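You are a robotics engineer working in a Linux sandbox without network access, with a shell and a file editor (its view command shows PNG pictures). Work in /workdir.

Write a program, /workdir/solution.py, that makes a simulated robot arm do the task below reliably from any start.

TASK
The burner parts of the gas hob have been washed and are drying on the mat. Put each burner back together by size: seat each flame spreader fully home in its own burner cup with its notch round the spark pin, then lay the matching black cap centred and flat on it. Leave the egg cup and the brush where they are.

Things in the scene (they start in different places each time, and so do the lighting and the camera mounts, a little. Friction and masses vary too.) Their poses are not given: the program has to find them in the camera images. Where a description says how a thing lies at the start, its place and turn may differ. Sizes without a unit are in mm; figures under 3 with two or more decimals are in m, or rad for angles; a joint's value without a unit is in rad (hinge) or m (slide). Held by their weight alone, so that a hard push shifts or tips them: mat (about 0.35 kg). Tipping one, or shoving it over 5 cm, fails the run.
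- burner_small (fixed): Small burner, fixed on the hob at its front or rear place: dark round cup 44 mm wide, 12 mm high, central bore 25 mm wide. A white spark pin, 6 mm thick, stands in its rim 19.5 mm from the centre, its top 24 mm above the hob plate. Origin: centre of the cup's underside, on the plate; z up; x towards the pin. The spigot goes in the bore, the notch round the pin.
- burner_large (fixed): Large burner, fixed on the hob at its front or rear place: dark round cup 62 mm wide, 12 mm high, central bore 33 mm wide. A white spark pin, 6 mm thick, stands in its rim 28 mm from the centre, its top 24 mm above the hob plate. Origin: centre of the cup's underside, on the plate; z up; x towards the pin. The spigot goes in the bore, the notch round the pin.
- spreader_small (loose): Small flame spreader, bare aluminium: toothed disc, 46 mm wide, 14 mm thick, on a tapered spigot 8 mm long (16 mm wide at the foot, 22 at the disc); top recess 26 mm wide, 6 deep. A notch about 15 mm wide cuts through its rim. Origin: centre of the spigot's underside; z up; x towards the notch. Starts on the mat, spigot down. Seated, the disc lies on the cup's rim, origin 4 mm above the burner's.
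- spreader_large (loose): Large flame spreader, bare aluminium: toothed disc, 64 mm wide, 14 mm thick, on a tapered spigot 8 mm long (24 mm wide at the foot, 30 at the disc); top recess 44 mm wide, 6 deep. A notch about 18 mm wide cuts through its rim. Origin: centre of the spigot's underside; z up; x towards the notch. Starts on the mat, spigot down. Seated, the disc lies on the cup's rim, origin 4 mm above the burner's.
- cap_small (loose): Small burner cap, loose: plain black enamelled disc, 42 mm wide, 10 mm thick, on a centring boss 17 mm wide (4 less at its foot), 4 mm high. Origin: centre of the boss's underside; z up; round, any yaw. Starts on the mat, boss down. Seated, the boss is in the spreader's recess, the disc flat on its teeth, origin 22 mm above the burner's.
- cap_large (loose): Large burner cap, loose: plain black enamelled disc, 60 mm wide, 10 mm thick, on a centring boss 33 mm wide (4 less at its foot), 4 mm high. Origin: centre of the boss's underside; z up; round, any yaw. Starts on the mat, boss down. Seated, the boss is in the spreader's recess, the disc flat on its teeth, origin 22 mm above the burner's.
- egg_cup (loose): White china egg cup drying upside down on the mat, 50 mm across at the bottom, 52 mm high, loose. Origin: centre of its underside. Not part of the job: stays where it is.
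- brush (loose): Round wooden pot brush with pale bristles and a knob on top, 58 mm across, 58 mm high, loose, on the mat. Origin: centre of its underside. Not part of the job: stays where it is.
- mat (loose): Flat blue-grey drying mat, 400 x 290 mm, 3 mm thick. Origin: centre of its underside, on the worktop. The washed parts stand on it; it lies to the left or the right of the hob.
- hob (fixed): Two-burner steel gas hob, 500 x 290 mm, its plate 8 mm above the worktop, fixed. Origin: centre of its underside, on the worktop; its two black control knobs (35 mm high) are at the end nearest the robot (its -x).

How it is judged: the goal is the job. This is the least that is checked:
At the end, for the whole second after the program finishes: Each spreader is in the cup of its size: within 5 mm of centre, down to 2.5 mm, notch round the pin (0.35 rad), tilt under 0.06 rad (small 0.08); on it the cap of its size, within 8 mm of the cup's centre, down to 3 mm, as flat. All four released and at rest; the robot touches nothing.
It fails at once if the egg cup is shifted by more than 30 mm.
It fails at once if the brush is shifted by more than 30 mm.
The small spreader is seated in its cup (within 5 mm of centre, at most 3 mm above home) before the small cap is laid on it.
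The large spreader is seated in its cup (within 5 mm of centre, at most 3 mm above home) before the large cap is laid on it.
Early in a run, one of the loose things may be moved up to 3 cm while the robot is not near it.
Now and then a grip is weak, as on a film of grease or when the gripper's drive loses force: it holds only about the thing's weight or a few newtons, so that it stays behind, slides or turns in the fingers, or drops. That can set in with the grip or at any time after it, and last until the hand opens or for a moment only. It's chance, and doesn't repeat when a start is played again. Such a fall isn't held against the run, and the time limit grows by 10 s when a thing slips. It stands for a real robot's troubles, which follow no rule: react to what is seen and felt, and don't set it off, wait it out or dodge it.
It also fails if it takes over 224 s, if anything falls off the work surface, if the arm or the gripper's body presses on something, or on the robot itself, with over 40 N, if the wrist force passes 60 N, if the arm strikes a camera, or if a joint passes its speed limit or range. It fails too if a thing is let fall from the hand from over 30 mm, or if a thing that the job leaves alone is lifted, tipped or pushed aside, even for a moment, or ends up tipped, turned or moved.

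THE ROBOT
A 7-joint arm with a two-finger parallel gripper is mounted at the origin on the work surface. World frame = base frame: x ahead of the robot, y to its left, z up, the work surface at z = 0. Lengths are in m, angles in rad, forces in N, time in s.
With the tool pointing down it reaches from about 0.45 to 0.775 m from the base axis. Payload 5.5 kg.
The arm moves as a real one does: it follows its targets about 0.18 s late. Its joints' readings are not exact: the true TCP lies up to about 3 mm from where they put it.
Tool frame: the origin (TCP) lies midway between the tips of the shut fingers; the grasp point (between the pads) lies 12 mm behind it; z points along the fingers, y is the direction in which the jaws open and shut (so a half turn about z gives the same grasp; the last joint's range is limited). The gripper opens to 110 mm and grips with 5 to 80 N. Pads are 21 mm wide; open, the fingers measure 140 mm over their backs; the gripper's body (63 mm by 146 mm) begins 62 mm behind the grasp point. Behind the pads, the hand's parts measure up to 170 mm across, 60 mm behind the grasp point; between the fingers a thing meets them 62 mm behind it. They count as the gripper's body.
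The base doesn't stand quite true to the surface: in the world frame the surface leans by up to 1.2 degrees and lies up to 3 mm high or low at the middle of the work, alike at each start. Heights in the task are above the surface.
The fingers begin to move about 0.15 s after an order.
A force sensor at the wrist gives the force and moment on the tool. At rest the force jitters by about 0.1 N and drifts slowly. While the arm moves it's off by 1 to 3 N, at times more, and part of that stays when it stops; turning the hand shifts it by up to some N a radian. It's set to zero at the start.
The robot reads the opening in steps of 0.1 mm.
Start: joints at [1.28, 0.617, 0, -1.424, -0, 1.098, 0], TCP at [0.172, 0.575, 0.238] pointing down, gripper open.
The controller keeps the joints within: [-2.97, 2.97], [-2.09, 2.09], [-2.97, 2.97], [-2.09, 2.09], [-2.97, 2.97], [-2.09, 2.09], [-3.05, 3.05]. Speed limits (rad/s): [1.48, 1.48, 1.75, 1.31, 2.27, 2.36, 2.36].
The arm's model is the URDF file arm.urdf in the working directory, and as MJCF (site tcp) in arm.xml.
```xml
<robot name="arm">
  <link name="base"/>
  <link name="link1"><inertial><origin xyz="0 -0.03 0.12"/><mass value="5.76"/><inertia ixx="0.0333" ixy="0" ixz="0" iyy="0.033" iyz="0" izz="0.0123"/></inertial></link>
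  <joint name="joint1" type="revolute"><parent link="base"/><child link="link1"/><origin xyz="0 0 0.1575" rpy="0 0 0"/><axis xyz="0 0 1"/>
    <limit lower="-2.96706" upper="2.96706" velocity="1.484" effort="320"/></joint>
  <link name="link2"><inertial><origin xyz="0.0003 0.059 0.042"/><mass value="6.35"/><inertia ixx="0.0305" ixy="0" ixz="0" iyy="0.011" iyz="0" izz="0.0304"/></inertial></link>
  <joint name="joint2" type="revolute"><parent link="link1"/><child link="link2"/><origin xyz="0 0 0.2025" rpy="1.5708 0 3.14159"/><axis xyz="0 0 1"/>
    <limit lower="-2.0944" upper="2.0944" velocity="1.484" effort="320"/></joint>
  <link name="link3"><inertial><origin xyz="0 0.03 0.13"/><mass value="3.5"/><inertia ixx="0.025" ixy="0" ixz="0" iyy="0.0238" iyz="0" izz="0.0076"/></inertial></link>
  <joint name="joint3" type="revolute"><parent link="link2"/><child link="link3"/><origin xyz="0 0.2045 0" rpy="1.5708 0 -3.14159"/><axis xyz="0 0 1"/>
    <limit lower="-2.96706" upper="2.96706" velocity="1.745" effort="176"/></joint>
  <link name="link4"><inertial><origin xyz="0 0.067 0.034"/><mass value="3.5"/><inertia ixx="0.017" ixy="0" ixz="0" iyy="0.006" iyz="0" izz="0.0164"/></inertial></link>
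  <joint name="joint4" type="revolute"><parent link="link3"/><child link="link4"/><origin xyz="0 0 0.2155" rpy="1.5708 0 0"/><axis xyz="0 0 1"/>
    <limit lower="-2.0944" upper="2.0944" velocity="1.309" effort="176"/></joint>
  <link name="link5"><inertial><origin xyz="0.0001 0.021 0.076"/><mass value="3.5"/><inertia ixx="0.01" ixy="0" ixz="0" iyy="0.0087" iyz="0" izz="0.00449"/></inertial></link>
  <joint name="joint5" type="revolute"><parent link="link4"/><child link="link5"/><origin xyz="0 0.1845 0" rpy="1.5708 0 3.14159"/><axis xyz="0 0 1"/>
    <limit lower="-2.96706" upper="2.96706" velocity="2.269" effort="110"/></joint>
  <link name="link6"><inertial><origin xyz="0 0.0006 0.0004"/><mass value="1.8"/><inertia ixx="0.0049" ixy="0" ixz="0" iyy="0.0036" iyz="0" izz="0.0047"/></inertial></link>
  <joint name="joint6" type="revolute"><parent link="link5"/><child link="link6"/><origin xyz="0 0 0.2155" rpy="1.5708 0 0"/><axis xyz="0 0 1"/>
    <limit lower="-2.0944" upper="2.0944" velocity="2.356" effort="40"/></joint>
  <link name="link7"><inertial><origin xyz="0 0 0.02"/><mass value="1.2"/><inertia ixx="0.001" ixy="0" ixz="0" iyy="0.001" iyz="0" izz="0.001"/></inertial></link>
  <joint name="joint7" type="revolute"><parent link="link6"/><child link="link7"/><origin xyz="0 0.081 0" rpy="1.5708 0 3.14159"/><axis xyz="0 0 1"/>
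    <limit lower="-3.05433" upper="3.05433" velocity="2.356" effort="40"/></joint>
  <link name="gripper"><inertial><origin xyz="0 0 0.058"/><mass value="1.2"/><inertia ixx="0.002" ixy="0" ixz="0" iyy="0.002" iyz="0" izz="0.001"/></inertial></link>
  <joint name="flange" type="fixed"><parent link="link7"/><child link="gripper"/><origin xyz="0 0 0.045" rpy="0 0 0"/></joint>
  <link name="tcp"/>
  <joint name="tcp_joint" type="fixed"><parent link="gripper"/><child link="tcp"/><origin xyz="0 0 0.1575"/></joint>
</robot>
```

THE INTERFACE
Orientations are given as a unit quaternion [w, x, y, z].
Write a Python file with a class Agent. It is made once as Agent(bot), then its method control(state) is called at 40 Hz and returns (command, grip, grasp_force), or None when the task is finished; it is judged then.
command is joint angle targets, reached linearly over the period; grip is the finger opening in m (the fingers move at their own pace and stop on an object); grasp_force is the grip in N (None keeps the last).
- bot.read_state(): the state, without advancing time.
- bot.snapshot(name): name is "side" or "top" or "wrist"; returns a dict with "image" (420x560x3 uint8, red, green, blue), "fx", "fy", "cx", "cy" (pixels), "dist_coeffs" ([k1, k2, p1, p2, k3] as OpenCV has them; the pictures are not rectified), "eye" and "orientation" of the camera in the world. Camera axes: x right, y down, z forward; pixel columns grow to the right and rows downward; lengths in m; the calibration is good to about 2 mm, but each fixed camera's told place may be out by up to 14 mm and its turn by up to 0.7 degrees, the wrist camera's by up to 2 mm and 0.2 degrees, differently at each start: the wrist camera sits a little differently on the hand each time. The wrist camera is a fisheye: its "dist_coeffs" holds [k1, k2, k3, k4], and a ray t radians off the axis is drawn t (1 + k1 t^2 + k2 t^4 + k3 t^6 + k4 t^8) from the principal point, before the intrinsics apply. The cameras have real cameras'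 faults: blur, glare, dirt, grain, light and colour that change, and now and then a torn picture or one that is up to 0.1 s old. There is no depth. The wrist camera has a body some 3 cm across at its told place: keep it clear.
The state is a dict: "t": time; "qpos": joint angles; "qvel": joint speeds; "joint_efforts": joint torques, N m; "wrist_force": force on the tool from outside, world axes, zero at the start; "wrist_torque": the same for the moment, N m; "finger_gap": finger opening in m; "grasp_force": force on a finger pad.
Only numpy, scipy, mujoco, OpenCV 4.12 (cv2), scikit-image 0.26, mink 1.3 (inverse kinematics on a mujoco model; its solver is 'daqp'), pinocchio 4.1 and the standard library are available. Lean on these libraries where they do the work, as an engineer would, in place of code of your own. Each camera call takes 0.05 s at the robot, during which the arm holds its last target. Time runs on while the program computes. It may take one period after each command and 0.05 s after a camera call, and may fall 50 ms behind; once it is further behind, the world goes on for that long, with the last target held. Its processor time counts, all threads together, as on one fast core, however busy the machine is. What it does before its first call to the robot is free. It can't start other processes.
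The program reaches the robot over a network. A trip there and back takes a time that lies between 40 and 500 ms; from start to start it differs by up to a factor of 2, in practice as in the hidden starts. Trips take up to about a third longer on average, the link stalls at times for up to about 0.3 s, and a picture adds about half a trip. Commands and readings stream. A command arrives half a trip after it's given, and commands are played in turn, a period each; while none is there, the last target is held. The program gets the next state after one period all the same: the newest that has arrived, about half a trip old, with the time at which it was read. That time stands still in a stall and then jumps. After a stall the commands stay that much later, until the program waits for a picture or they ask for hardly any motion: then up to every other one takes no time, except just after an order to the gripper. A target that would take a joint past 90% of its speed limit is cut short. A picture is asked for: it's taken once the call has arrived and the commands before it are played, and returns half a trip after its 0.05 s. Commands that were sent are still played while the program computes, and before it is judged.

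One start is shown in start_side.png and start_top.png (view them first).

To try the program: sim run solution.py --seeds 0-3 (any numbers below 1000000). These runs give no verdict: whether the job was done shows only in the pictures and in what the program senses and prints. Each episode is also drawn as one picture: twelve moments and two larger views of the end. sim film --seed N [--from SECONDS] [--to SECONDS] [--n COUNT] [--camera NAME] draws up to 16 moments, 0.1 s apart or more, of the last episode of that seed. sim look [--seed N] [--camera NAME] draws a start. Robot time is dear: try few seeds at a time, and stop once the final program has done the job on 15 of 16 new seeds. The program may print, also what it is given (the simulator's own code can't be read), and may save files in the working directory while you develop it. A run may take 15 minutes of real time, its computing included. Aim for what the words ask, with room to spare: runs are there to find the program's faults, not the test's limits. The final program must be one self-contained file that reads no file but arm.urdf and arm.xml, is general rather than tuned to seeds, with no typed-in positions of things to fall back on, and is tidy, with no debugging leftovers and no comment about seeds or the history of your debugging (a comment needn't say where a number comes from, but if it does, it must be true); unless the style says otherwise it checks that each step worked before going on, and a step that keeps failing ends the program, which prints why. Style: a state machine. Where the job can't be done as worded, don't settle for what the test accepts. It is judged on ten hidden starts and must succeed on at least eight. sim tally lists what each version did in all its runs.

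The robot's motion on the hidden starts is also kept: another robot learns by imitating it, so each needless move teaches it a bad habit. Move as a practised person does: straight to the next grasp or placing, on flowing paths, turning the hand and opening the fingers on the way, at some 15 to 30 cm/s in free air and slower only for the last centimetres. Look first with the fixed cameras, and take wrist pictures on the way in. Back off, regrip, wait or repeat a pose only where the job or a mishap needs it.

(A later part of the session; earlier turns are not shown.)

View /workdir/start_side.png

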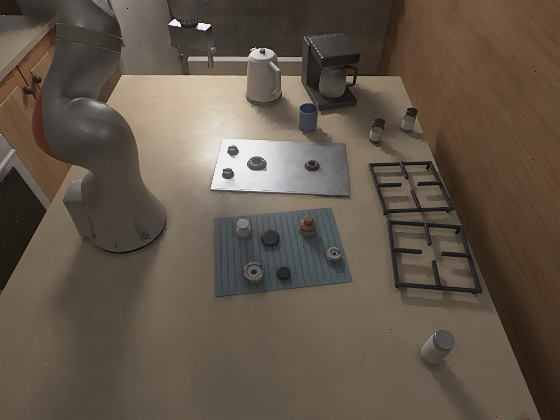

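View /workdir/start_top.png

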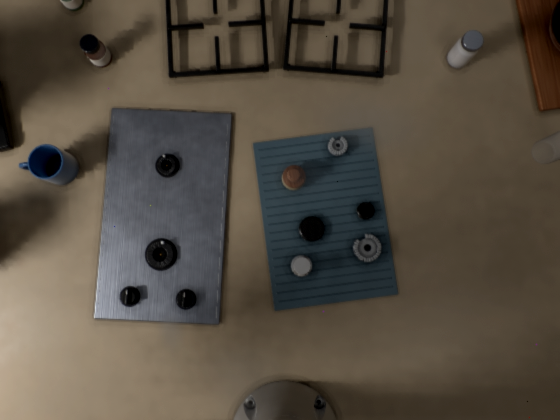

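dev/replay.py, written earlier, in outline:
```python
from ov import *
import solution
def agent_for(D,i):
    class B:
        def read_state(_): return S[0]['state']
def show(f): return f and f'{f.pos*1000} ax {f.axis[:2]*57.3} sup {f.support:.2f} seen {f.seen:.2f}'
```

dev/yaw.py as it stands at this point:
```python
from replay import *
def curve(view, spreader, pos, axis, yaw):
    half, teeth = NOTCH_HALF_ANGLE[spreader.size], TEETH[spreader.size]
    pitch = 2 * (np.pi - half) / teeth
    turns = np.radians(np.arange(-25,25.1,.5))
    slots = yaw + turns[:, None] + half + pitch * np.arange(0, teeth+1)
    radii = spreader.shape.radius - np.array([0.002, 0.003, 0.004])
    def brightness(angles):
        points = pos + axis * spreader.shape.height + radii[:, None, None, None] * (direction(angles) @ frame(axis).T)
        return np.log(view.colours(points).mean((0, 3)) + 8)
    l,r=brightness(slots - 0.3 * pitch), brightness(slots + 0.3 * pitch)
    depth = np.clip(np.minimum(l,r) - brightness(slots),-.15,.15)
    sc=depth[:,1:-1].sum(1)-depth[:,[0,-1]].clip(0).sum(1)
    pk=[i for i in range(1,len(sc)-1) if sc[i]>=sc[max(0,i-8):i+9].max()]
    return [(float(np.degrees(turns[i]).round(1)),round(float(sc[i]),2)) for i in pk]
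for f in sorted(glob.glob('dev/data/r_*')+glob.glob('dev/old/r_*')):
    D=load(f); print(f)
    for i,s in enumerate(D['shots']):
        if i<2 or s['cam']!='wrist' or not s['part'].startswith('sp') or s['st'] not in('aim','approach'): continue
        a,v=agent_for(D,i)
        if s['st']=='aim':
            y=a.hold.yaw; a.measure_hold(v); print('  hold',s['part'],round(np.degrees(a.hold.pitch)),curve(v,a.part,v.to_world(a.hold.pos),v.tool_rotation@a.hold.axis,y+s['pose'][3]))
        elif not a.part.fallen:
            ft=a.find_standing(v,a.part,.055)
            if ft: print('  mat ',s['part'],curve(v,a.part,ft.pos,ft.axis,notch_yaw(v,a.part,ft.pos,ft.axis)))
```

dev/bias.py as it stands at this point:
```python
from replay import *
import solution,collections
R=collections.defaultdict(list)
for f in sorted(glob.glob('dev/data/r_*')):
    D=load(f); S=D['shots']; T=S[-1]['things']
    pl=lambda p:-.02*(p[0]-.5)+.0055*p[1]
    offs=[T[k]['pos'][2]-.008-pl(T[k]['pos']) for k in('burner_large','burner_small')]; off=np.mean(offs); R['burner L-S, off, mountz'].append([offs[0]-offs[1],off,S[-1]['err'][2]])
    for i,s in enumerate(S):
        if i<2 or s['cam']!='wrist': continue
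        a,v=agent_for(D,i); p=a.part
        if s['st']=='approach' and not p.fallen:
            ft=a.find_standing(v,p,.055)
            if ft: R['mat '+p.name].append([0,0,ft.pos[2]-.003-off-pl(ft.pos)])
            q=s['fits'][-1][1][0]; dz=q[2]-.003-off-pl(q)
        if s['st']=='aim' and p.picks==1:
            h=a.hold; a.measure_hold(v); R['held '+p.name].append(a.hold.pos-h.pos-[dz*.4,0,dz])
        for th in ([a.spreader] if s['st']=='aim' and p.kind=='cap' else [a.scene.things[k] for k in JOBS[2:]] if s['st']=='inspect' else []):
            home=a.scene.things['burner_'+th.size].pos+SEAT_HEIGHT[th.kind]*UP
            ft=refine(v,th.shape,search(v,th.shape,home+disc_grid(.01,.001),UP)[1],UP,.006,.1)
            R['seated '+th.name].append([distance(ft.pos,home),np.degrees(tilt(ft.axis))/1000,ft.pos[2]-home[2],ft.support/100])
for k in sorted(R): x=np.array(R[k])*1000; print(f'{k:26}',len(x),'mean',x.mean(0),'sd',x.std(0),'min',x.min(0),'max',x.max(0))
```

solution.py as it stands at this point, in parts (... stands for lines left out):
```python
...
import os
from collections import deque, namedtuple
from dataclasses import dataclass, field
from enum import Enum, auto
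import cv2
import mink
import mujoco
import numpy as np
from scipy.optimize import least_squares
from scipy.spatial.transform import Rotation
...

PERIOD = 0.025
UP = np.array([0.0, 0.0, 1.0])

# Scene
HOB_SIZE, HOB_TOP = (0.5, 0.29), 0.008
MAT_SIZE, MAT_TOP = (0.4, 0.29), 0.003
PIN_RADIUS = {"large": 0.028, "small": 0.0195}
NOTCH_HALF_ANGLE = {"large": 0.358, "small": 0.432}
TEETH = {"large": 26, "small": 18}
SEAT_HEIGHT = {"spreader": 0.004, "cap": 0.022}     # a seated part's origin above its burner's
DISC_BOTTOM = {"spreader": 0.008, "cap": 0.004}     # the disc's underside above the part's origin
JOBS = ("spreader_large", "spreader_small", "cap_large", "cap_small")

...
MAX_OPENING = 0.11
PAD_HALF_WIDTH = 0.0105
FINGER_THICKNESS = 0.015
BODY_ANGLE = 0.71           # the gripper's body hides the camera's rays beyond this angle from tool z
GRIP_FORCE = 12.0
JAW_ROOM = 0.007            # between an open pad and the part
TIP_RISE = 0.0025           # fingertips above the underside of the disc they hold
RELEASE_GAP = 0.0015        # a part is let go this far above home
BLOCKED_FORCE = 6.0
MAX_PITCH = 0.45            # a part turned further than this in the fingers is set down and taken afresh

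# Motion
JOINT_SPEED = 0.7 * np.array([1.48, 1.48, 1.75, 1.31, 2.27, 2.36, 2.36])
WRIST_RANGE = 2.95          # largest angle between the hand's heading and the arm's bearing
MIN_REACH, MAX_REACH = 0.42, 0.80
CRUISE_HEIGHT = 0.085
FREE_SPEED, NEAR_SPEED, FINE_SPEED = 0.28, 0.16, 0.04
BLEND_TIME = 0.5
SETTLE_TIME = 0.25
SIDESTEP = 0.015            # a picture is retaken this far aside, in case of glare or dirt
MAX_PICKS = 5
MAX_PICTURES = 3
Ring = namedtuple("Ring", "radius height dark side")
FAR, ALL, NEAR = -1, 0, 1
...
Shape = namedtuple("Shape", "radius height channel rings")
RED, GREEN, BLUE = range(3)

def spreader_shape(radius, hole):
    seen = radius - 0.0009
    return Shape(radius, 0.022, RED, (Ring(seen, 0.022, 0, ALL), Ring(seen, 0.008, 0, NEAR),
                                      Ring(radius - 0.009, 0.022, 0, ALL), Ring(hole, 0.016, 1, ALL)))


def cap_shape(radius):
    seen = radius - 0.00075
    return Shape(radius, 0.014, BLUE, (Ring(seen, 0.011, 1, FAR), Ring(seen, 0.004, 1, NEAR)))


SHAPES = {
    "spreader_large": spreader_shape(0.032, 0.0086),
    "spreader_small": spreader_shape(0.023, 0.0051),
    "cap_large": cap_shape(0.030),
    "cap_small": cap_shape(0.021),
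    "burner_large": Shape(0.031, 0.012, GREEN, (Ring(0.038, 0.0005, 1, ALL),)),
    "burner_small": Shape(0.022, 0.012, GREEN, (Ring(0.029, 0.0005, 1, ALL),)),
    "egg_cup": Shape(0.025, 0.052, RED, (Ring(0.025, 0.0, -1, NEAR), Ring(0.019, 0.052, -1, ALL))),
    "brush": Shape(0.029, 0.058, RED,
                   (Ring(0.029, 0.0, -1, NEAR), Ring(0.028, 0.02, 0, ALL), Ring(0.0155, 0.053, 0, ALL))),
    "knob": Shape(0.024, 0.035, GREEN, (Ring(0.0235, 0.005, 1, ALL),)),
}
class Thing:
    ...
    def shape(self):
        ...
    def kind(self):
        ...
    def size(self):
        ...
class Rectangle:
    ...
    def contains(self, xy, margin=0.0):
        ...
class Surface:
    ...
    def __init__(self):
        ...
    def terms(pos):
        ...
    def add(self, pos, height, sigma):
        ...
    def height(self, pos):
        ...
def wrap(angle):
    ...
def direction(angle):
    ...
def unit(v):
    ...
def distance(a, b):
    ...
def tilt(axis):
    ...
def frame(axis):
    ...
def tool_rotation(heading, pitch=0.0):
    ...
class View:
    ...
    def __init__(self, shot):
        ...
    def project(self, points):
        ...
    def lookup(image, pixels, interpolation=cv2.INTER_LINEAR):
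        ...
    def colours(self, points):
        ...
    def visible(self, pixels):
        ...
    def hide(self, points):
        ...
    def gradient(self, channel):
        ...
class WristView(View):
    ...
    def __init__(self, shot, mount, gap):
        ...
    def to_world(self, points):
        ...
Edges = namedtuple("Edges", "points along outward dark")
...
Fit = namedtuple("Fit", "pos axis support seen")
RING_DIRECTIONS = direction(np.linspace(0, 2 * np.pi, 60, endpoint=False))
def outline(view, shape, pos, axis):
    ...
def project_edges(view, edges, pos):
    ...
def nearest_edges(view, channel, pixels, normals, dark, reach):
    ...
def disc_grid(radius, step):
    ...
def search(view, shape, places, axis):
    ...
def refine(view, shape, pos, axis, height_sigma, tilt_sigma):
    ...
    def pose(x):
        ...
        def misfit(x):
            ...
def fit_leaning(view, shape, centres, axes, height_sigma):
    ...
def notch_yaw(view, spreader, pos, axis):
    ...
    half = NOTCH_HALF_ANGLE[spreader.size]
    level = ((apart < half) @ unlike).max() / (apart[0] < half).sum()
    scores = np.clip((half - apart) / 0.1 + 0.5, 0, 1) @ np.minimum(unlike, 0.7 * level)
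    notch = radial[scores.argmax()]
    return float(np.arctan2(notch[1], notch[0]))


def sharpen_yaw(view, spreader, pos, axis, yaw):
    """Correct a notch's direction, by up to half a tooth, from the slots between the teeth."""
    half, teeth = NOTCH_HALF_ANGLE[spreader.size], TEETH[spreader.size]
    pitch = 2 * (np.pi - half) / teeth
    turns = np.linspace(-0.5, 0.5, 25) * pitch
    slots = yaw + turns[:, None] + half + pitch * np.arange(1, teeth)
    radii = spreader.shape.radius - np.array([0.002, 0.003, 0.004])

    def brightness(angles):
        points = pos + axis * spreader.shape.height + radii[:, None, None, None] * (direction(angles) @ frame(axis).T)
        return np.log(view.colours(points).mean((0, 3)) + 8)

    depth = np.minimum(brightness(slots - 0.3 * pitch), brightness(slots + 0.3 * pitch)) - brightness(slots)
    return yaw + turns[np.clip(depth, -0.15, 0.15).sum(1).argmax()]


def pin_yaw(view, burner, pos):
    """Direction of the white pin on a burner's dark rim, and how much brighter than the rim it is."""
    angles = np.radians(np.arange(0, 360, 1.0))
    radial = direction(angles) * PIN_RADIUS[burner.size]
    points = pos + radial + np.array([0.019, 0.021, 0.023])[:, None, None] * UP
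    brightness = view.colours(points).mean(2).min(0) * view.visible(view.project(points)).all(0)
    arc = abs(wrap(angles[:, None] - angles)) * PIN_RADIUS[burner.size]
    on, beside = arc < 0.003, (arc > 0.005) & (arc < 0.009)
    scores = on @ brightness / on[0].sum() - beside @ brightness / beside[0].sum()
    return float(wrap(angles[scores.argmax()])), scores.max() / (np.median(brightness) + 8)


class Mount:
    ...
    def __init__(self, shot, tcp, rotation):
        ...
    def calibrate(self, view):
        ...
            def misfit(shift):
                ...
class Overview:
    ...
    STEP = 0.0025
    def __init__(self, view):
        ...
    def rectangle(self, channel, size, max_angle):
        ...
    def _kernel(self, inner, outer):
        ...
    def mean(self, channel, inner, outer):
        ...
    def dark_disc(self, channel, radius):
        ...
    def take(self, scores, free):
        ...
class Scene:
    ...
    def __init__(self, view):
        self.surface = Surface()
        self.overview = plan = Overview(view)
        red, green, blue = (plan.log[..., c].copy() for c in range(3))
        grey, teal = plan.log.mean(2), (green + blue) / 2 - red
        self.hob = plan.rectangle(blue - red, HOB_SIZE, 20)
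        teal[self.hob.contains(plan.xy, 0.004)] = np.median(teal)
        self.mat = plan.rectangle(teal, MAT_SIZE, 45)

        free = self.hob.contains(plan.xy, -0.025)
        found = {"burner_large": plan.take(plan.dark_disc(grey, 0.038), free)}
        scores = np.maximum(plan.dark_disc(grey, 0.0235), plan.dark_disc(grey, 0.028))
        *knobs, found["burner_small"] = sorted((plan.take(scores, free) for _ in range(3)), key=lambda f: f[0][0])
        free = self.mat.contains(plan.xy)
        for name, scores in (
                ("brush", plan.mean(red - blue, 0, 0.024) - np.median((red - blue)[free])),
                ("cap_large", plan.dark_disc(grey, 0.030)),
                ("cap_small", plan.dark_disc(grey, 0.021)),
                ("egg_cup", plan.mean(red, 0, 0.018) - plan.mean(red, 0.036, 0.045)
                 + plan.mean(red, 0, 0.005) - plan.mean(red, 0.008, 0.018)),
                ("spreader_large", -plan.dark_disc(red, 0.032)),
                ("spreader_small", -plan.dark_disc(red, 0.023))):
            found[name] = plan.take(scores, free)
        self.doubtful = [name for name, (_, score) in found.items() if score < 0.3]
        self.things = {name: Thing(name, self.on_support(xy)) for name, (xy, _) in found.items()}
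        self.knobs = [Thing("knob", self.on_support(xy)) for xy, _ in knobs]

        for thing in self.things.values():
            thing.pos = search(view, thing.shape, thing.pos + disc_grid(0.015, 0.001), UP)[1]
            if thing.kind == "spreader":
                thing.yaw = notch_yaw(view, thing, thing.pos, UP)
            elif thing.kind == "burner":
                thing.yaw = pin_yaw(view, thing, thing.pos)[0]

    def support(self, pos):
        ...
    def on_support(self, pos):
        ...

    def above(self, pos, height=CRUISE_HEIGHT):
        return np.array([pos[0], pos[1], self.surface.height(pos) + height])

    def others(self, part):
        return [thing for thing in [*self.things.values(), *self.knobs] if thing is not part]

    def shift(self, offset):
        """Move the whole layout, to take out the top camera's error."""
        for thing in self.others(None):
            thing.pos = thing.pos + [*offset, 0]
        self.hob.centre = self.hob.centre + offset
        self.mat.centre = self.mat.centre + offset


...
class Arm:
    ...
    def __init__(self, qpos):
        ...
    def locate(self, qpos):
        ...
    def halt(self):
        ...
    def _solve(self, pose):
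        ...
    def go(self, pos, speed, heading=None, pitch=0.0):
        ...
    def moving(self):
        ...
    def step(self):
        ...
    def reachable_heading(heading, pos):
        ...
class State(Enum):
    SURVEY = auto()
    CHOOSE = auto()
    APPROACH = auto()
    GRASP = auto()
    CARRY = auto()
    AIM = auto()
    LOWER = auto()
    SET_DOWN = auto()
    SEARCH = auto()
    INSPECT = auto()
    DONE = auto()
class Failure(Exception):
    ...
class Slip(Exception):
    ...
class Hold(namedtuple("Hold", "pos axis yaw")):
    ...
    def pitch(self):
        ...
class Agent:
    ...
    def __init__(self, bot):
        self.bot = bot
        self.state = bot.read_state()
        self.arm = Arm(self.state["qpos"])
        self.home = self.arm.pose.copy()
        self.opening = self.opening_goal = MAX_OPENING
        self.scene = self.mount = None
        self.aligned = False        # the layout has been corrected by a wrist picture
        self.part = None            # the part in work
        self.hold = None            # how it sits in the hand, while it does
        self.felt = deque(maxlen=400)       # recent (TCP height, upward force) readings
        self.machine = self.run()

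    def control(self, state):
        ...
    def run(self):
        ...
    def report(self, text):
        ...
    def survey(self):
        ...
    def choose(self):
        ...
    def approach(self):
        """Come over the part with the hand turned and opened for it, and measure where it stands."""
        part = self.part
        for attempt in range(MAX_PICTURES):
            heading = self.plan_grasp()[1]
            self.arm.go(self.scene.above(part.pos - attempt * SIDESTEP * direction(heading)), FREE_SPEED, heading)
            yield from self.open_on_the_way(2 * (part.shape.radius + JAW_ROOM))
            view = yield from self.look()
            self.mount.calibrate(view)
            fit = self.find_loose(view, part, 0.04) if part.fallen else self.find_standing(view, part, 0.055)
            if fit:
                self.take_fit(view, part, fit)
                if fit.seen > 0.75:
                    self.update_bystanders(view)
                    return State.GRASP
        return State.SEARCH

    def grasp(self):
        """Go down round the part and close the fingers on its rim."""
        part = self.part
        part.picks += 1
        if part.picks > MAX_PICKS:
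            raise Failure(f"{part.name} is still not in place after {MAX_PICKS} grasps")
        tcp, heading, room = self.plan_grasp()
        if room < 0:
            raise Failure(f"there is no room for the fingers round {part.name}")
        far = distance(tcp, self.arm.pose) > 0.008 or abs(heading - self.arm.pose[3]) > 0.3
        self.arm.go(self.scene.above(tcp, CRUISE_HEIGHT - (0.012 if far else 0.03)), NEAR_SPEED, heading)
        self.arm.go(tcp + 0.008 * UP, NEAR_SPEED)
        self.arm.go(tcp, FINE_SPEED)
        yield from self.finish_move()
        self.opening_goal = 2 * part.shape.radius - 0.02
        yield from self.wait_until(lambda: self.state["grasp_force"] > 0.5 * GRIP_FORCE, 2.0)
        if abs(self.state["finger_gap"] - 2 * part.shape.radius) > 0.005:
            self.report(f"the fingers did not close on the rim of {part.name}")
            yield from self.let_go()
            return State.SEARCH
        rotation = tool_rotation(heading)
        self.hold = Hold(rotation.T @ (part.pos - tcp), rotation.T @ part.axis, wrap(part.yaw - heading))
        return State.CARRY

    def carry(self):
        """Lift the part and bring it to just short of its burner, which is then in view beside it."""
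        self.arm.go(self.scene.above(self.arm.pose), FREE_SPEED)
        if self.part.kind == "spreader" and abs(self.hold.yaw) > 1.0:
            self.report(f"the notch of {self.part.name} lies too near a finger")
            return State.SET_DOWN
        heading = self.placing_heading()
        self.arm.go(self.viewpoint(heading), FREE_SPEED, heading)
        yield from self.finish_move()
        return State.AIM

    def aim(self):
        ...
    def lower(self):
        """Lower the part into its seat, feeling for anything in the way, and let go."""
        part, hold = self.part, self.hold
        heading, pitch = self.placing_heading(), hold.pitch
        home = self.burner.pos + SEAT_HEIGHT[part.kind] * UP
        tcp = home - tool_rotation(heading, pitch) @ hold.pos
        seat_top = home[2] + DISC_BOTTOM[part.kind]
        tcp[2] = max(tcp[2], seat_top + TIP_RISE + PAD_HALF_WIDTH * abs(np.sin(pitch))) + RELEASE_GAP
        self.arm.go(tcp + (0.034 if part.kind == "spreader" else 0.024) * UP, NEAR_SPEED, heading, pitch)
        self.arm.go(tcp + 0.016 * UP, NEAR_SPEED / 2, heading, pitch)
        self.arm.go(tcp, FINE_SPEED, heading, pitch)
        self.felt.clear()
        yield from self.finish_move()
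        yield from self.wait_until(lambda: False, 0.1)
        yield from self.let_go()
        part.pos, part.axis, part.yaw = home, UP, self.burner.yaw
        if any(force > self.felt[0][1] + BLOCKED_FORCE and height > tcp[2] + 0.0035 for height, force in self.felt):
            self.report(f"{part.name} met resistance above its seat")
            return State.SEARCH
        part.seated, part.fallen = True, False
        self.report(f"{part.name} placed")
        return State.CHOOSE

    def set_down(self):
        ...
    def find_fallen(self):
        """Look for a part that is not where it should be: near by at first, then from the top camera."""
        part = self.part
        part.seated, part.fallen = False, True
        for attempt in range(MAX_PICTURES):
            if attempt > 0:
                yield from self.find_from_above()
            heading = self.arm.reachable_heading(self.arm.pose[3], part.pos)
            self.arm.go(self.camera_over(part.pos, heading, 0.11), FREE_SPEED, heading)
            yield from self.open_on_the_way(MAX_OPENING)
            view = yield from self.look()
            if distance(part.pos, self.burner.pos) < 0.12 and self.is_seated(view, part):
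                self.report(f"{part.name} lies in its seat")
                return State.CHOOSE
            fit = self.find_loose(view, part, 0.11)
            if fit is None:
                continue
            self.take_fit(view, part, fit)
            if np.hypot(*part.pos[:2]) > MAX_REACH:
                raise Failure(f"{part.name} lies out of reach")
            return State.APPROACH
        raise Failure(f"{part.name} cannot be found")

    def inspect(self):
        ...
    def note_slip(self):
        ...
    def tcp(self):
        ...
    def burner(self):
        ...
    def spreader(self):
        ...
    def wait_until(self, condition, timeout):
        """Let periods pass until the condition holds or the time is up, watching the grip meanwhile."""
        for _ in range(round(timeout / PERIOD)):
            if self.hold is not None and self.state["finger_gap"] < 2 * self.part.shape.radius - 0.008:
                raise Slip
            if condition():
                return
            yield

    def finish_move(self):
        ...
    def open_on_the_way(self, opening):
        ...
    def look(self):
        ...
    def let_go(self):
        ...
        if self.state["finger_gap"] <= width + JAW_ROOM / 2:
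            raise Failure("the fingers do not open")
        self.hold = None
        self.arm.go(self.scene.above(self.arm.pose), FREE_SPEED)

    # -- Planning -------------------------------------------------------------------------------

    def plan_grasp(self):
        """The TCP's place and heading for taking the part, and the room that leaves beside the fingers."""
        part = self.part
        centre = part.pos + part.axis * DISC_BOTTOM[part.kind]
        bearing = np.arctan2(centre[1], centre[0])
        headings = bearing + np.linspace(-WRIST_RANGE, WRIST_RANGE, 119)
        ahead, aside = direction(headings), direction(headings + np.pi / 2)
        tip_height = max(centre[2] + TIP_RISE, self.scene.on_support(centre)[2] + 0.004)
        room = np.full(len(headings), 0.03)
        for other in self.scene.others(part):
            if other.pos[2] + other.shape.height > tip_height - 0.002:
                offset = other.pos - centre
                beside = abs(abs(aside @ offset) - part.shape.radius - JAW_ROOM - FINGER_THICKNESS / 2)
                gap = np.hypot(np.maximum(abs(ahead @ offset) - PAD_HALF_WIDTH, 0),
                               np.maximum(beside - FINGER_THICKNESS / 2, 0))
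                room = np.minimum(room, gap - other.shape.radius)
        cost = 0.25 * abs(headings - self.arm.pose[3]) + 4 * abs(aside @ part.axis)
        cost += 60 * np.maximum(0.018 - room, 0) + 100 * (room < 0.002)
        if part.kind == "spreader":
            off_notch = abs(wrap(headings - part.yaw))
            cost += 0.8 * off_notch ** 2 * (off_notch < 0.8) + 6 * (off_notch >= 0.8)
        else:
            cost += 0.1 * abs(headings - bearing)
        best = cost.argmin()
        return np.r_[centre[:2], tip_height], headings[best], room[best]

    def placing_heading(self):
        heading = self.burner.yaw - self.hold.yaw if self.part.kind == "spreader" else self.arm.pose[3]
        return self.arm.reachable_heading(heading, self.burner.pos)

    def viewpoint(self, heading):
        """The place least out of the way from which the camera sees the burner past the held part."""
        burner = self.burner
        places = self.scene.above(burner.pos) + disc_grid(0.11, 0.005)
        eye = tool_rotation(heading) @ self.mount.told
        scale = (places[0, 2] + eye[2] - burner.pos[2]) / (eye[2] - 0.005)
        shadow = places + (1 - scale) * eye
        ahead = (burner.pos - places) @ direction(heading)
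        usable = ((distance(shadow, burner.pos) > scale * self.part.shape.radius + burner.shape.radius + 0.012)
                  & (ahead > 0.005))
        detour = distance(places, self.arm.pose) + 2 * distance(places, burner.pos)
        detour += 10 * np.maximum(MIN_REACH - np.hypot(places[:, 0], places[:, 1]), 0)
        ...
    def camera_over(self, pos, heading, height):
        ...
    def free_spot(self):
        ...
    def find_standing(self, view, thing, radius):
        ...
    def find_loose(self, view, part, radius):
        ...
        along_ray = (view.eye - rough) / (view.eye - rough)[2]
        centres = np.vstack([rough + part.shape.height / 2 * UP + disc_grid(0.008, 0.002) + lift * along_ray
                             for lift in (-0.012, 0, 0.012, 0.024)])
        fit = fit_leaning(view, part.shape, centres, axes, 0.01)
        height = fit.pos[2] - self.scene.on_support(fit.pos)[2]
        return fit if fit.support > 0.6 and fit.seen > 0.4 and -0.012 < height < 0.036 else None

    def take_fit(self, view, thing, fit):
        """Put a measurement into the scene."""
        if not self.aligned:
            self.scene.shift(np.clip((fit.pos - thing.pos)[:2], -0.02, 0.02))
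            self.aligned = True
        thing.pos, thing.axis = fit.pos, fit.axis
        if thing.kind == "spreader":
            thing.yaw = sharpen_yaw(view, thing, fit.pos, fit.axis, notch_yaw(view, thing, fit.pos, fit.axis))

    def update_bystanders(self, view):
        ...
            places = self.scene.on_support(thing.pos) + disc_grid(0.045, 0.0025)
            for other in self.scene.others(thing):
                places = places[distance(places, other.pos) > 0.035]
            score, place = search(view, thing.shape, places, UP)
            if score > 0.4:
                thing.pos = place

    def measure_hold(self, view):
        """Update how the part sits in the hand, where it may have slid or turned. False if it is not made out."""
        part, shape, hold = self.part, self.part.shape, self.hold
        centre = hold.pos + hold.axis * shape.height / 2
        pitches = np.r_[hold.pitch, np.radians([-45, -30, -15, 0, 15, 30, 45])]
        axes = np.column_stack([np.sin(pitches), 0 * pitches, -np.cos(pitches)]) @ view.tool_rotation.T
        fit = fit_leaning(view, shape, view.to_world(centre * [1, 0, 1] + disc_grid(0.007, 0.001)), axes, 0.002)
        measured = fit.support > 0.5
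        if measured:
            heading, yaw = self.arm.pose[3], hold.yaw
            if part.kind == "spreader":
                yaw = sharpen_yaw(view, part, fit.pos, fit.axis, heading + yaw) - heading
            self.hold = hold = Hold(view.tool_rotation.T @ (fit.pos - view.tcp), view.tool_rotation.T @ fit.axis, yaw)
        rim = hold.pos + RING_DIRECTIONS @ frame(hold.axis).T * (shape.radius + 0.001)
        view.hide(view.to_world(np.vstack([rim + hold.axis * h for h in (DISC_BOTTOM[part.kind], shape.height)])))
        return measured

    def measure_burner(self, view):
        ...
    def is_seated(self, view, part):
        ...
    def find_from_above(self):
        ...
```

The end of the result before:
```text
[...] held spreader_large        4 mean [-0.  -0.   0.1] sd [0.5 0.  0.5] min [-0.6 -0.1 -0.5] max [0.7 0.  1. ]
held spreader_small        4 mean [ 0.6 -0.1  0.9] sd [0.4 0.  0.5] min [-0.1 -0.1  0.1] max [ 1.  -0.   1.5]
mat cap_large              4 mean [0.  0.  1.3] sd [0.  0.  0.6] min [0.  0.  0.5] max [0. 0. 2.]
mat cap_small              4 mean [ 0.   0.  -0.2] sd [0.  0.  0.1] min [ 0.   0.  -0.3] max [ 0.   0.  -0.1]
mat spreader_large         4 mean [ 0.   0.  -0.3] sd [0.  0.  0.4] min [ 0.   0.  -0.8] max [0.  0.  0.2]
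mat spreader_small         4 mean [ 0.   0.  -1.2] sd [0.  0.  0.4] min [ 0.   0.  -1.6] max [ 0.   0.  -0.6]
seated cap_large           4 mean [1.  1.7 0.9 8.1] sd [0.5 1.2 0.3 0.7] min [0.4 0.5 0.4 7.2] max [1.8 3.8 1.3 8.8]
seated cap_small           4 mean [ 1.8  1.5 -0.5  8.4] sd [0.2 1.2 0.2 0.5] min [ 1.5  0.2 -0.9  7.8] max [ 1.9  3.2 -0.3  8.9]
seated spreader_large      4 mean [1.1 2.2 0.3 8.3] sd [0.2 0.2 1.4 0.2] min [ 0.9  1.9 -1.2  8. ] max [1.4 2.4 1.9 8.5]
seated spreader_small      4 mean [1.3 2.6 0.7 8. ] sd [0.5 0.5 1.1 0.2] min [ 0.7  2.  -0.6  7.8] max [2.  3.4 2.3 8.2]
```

```bash
cd /workdir; python - <<'E'
s=open('dev/yaw.py').read()
s=s.replace("    pk=[","""    R=spreader.shape.radius
    def prof(angles,rh):
        pts=np.array([pos+axis*h+r*(direction(angles)@frame(axis).T) for r,h in rh])
        return np.log(view.colours(pts).mean((0,3))+8)
    ends=yaw+turns[:,None]+np.array([-half,half]); d=.0009/R; cues=[]
    for rh in ([(R-x,.022) for x in(.003,.005,.007)],[(R-.0009,h) for h in(.011,.014,.017)],[(R-x,.008) for x in(.002,.004,.006)]):
        cues.append(np.clip(abs(prof(ends+d,rh)-prof(ends-d,rh)),0,.2).sum(1))
    cues=np.array(cues)
    pk=[""").replace("round(float(sc[i]),2)) for i in pk]","round(float(sc[i]),2),*[int(100*c) for c in cues[:,i]]) for i in pk if sc[i]>0 and abs(turns[i])<.35]").replace("if ft: print","if 0: print")
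open('dev/yaw.py','w').write(s)
E
python dev/yaw.py
```

```text
dev/data/r_1799219286991397991.pkl
  hold spreader_small 0 [(-18.5, 0.59, 12, 13, 12), (-1.0, 0.73, 22, 22, 38), (16.0, 0.42, 23, 6, 5)]
  hold spreader_large 0 [(-17.0, 2.61, 17, 0, 20), (-4.5, 2.86, 25, 4, 8), (8.0, 2.82, 20, 22, 38), (20.0, 2.63, 29, 9, 4)]
dev/data/r_1799219287002997000.pkl
  hold spreader_small 0 [(-17.0, 0.88, 16, 13, 8), (0.5, 0.87, 21, 12, 21), (17.5, 0.67, 24, 5, 0)]
  hold spreader_large 0 [(-13.0, 1.23, 30, 3, 1), (-0.5, 1.31, 20, 22, 29), (12.0, 0.96, 23, 4, 2)]
dev/data/r_1799219287036261438.pkl
  hold spreader_small 0 [(-17.0, 0.46, 22, 11, 10), (0.0, 0.83, 19, 11, 29), (16.5, 0.66, 26, 10, 12)]
  hold spreader_large 0 [(-12.5, 1.13, 17, 12, 4), (0.0, 1.19, 24, 21, 39), (12.0, 1.11, 22, 4, 17)]
dev/data/r_1799219287077817326.pkl
  hold spreader_small 0 [(-17.5, 1.41, 10, 7, 1), (0.0, 1.66, 0, 20, 27), (17.0, 1.64, 6, 14, 1)]
  hold spreader_large 0 [(-13.0, 1.78, 27, 12, 9), (-1.0, 1.8, 6, 19, 21), (11.0, 1.61, 20, 6, 4)]
dev/old/r_1799218894981139327.pkl
  hold spreader_large 0 [(-14.0, 2.24, 17, 9, 2), (-1.0, 2.35, 22, 10, 22), (11.0, 2.0, 21, 4, 11)]
  hold spreader_small -1 [(-18.5, 1.44, 15, 4, 5), (-1.0, 1.56, 20, 39, 22), (16.0, 1.28, 23, 6, 18)]
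  hold spreader_small 12 [(-16.0, 0.97, 20, 10, 3), (2.5, 1.05, 36, 28, 21), (19.5, 0.66, 9, 6, 6)]
  hold spreader_small 19 [(-6.5, 0.52, 17, 7, 5), (10.5, 0.39, 40, 27, 20)]
  hold spreader_small -27 [(-17.0, 1.78, 17, 21, 4), (0.5, 2.03, 11, 21, 6), (17.5, 1.76, 15, 19, 21)]
  hold spreader_small -36 [(-4.0, 0.02, 2, 14, 8), (13.5, 0.11, 2, 3, 1)]
dev/old/r_1799218894990161906.pkl
  hold spreader_small 0 [(-3.0, 2.39, 11, 11, 30), (14.0, 1.95, 17, 9, 2)]
  hold spreader_small -13 [(-15.5, 1.88, 4, 4, 5), (2.0, 1.9, 20, 6, 40), (19.0, 1.68, 11, 19, 5)]
dev/old/r_1799219091950095846.pkl
  hold spreader_small 0 [(-18.5, 0.64, 37, 5, 20), (-1.5, 1.14, 2, 5, 25), (16.0, 1.17, 20, 19, 10)]
  hold spreader_large 0 [(-12.5, 3.42, 15, 7, 10), (0.0, 3.68, 13, 21, 40), (12.0, 3.35, 30, 7, 7)]
  hold spreader_large 0 [(-12.0, 3.38, 20, 5, 2), (0.5, 3.4, 22, 27, 23), (13.0, 3.1, 5, 8, 0)]
dev/old/r_1799219091962619606.pkl
  hold spreader_large 0 [(-11.5, 2.9, 14, 14, 4), (1.0, 3.09, 24, 16, 26), (13.5, 2.75, 12, 12, 15)]
```

```bash
cd /workdir; cat > dev/ed.py <<'E'
s=open('/workdir/solution.py').read()
def rep(a,b,n=1):
    global s
    assert a in s,a
    s=s.replace(a,b,n)
def between(a,b,new):
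    global s
    i=s.index(a); j=s.index(b,i); s=s[:i]+new+s[j:]
def save(): open('/workdir/solution.py','w').write(s)
E
cat > dev/e1.py <<'E'
from ed import *
between("def sharpen_yaw(","def pin_yaw(",'''def sharpen_yaw(view, spreader, pos, axis, yaw):
    """Correct a notch's direction by a little, from the slots between the teeth and the notch's own edges."""
    half, teeth, radius = NOTCH_HALF_ANGLE[spreader.size], TEETH[spreader.size], spreader.shape.radius
    tooth = 2 * (np.pi - half) / teeth
    turns = np.linspace(-0.25, 0.25, 51)

    def brightness(angles, line):
        radial = direction(yaw + turns[:, None] + angles) @ frame(axis).T
        points = np.array([pos + axis * height + (radius - inset) * radial for inset, height in line])
        return np.log(view.colours(points).mean((0, 3)) + 8)

    slots, on_top = half + tooth * np.arange(teeth + 1), [(0.002, 0.022), (0.003, 0.022), (0.004, 0.022)]
    left, middle, right = (brightness(slots + shift * tooth, on_top) for shift in (-0.3, 0, 0.3))
    depth = np.clip(np.minimum(left, right) - middle, -0.15, 0.15)
    scores = depth[:, 1:-1].sum(1) - depth[:, [0, -1]].clip(0).sum(1) - 0.4 * abs(turns)
    corner = [(0.0009, 0.011), (0.0009, 0.014), (0.0009, 0.017)]
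    foot = [(0.002, 0.008), (0.004, 0.008), (0.006, 0.008)]
    for line in (corner, foot):
        before, after = (brightness(np.array([-half, half]) + shift / radius, line) for shift in (-0.0009, 0.0009))
        scores += np.minimum(abs(after - before), 0.2).sum(1)
    return yaw + turns[scores.argmax()]


''')
rep("cap_shape(radius):\n    seen = radius - 0.00075","cap_shape(radius):\n    seen = 0.978 * radius")
rep("    seen = 0.978 * radius","    seen = 0.99 * radius - 0.00035")
between("    def plan_grasp(self):","    def placing_heading",'''    def plan_grasp(self):
        """The TCP's place and heading for taking the part, and whether the fingers have room there."""
        part, scene = self.part, self.scene
        centre = part.pos + part.axis * DISC_BOTTOM[part.kind]
        bearing = np.arctan2(centre[1], centre[0])
        headings = bearing + np.linspace(-WRIST_RANGE, WRIST_RANGE, 297)
        ahead, aside = direction(headings), direction(headings + np.pi / 2)
        sweep = JAW_ROOM + FINGER_THICKNESS
        middle = part.shape.radius + sweep / 2

        lowest = max(centre[2] + TIP_RISE, scene.on_support(centre)[2] + 0.004)
        highest = max(lowest, centre[2] + 0.6 * (part.shape.height - DISC_BOTTOM[part.kind]))
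        tips = np.full(len(headings), lowest)
        for side in (-1, 1):
            over_hob = scene.hob.contains((centre + side * middle * aside)[:, :2], 0.02)
            tips[over_hob] = max(lowest, scene.surface.height(centre) + HOB_TOP + TIP_RISE)
        room = np.full(len(headings), np.inf)
        for pos, radius, height in scene.obstacles(part):
            offset, top = pos - centre, pos[2] + height + TIP_RISE
            gap = np.hypot(np.maximum(abs(ahead @ offset) - PAD_HALF_WIDTH, 0),
                           np.maximum(abs(abs(aside @ offset) - middle) - sweep / 2, 0)) - radius
            if top > highest:
                room = np.minimum(room, gap)
            else:
                tips = np.where(gap < 0.004, np.maximum(tips, top), tips)

        cost = 0.25 * abs(headings - self.arm.pose[3]) + 4 * abs(aside @ part.axis) + 300 * (tips - lowest)
        cost += 80 * np.maximum(0.016 - room, 0) + 100 * (room < 0.002)
        if part.kind == "spreader":
            off_notch = abs(wrap(headings - part.yaw))
            cost += np.where(off_notch < MAX_OFF_NOTCH, 0.6 * off_notch, 6)
        else:
            cost += 0.1 * abs(headings - bearing)
        best = cost.argmin()
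        return np.r_[centre[:2], tips[best]], headings[best], room[best] > 0

''')
rep("        if room < 0:","        if not room:")
rep("abs(self.hold.yaw) > 1.0:","abs(self.hold.yaw) > MAX_OFF_NOTCH:")
rep("MAX_PITCH = 0.45 ","MAX_OFF_NOTCH = 0.8         # between a spreader's notch and the hand's heading, to keep the pads off it\nMAX_PITCH = 0.45 ")
between("    def shift(self, offset):","\n\n# ------",'''    def obstacles(self, part):
        """Upright cylinders (foot, radius, height) round everything but `part`."""
        for thing in self.others(part):
            yield thing.pos, thing.shape.radius, thing.shape.height + thing.shape.radius * np.sin(tilt(thing.axis))
            if thing.kind == "burner":
                yield thing.pos + PIN_RADIUS[thing.size] * direction(thing.yaw), 0.003, PIN_TOP

    def update(self, places):
        """Take in the places, by name, found in a wrist picture.

        The first ones also show the top camera's error, which is taken out of the whole layout.
        """
        if not self.aligned:
            offset = np.median([place - self.things[name].pos for name, place in places.items()], 0)[:2]
            for thing in self.others(None):
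                thing.pos = thing.pos + [*offset, 0]
            self.hob.centre, self.mat.centre = self.hob.centre + offset, self.mat.centre + offset
            self.aligned = True
        for name, place in places.items():
            self.things[name].pos = place
''')
rep("        self.surface = Surface()\n","        self.surface = Surface()\n        self.aligned = False\n")
rep("        self.aligned = False        # the layout has been corrected by a wrist picture\n","")
rep('PIN_RADIUS = {"large": 0.028, "small": 0.0195}','PIN_RADIUS, PIN_TOP = {"large": 0.028, "small": 0.0195}, 0.024')
between("    def take_fit(self","    def measure_hold",'''    def take_fit(self, view, fit):
        """Put the part's measured pose into the scene, with the places of the loose things round it."""
        part, scene = self.part, self.scene
        places = {part.name: fit.pos}
        for thing in scene.others(part):
            if thing.kind in ("burner", "knob") or thing.seated or thing.fallen or distance(thing.pos, fit.pos) > 0.18:
                continue
            near = scene.on_support(thing.pos) + disc_grid(0.04 if scene.aligned else 0.055, 0.0025)
            near = near[distance(near, fit.pos) > 0.025]
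            score, place = search(view, thing.shape, near, UP)
            if score > 0.4:
                places[thing.name] = place
        scene.update(places)
        part.axis = fit.axis
        if part.kind == "spreader":
            part.yaw = sharpen_yaw(view, part, fit.pos, fit.axis, notch_yaw(view, part, fit.pos, fit.axis))

''')
rep('''                self.take_fit(view, part, fit)
                if fit.seen > 0.75:
                    self.update_bystanders(view)
''','''                self.take_fit(view, fit)
                if fit.seen > 0.75:
''')
rep("self.take_fit(view, part, fit)","self.take_fit(view, fit)")
rep('''self.state["grasp_force"] > 0.5 * GRIP_FORCE, 2.0)''','''self.state["grasp_force"] > 1.0, 1.5)''')
rep('''        self.felt.clear()
''','''        self.opening = self.opening_goal = self.state["finger_gap"] - 0.002
        self.felt.clear()
''')
rep('''self.state["finger_gap"] < 2 * self.part.shape.radius - 0.008:''','''self.state["grasp_force"] == 0 and self.state["finger_gap"] < self.opening + 0.0005 and self.opening_goal < 2 * self.part.shape.radius:''')
save()
E
python dev/e1.py; python dev/bias.py
cat > dev/by.py <<'E'
from replay import *
import solution
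for f in sorted(glob.glob('dev/data/r_*')):
    D=load(f); S=D['shots']; print(f)
    for i,s in enumerate(S):
        if i<2 or s['cam']!='wrist' or s['st'] not in('approach','aim'): continue
        a,v=agent_for(D,i); out=[]
        if s['st']=='aim':
            if a.part.kind=='spreader': y=a.hold.yaw; a.measure_hold(v); print('   yaw change',np.degrees(a.hold.yaw-y).round(1))
            continue
        for th in a.scene.others(a.part):
            if th.kind in('burner','knob') or th.seated or distance(th.pos,a.part.pos)>.18: continue
            near=a.scene.on_support(th.pos)+disc_grid(.055,.0025); near=near[distance(near,a.part.pos)>.025]
            sc,p=search(v,th.shape,near,UP); e=outline(v,th.shape,p,UP); vis=v.visible(v.project(p+e.points)).mean()
            out.append(f'{th.name} {sc:.2f} v{vis:.1f} d{distance(p,th.pos)*1000:.0f}')
        print('  ',s['part'],'|',' | '.join(out))
E
python dev/by.py
```

```text
burner L-S, off, mountz    4 mean [-0.1  1.4 -1.2] sd [0.1 0.4 0.9] min [-0.3  0.8 -2.3] max [0.  2.  0.1]
held cap_large             3 mean [-0.7 -0.  -0.8] sd [0.3 0.1 0.5] min [-1.  -0.1 -1.3] max [-0.2  0.  -0.1]
held cap_small             4 mean [-0.4  0.  -0.3] sd [0.3 0.1 0.3] min [-0.8 -0.1 -0.7] max [0.  0.2 0.1]
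held spreader_large        4 mean [-0.  -0.   0.1] sd [0.5 0.  0.5] min [-0.6 -0.1 -0.5] max [0.7 0.  1. ]
held spreader_small        4 mean [ 0.6 -0.1  0.9] sd [0.4 0.  0.5] min [-0.1 -0.1  0.1] max [ 1.  -0.   1.5]
mat cap_large              4 mean [0.  0.  0.5] sd [0.  0.  0.6] min [ 0.   0.  -0.2] max [0.  0.  1.2]
mat cap_small              4 mean [ 0.  0. -2.] sd [0.  0.  0.1] min [ 0.   0.  -2.1] max [ 0.   0.  -1.9]
mat spreader_large         4 mean [ 0.   0.  -0.3] sd [0.  0.  0.4] min [ 0.   0.  -0.8] max [0.  0.  0.2]
mat spreader_small         4 mean [ 0.   0.  -1.2] sd [0.  0.  0.4] min [ 0.   0.  -1.6] max [ 0.   0.  -0.6]
seated cap_large           4 mean [1.1 1.8 0.3 8.1] sd [0.3 1.2 0.3 0.7] min [ 0.7  0.6 -0.1  7.2] max [1.6 3.8 0.7 8.9]
seated cap_small           4 mean [ 1.9  1.3 -2.1  8.4] sd [0.7 1.3 0.4 0.5] min [ 1.1  0.2 -2.7  7.7] max [ 2.7  3.2 -1.7  8.9]
seated spreader_large      4 mean [1.1 2.2 0.3 8.2] sd [0.2 0.2 1.4 0.2] min [ 0.8  1.9 -1.2  8. ] max [1.4 2.4 1.9 8.5]
seated spreader_small      4 mean [1.3 2.6 0.7 8. ] sd [0.5 0.5 1.1 0.2] min [ 0.7  2.  -0.6  7.8] max [2.  3.4 2.3 8.2]
dev/data/r_1799219286991397991.pkl
   spreader_small | brush 0.31 v0.9 d5 | cap_small 0.74 v1.0 d10
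   yaw change -1.1
   spreader_large | cap_large 0.54 v0.4 d10 | cap_small 0.36 v0.4 d8 | egg_cup 0.56 v1.0 d2
   yaw change 8.0
   cap_small | brush 0.24 v0.3 d9 | cap_large 0.52 v1.0 d15 | egg_cup 0.40 v1.0 d0
   cap_large | egg_cup 0.33 v0.6 d46
   cap_large | egg_cup 0.29 v0.5 d46
dev/data/r_1799219287002997000.pkl
   spreader_small | brush 0.43 v1.0 d13 | cap_small 0.75 v1.0 d9 | egg_cup 0.10 v0.1 d13
   yaw change 0.0
   spreader_large | cap_large 0.78 v1.0 d6 | cap_small 0.32 v0.3 d5
   yaw change 0.0
   cap_small | brush 0.30 v0.4 d3 | cap_large 0.67 v1.0 d2 | egg_cup 0.05 v0.3 d53
   cap_large | brush 0.16 v0.7 d53
dev/data/r_1799219287036261438.pkl
   spreader_small | brush 0.14 v0.7 d54 | cap_small 0.51 v1.0 d3 | spreader_large 0.63 v1.0 d4
   yaw change -0.6
   spreader_large | brush 0.30 v0.6 d7 | cap_large 0.64 v0.6 d5 | cap_small 0.67 v1.0 d3 | egg_cup 0.55 v1.0 d4
   yaw change 0.0
   cap_large | brush 0.32 v1.0 d3
   cap_small | egg_cup 0.63 v1.0 d3
dev/data/r_1799219287077817326.pkl
   spreader_small | brush 0.36 v1.0 d11 | cap_large 0.58 v1.0 d8 | cap_small 0.64 v1.0 d7 | egg_cup 0.58 v1.0 d10 | spreader_large 0.10 v0.6 d47
   yaw change 0.0
   spreader_large | brush 0.28 v0.6 d3
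   yaw change -0.6
   cap_small | brush 0.42 v1.0 d3 | cap_large 0.36 v0.3 d4
   cap_large | egg_cup 0.07 v0.3 d15
```

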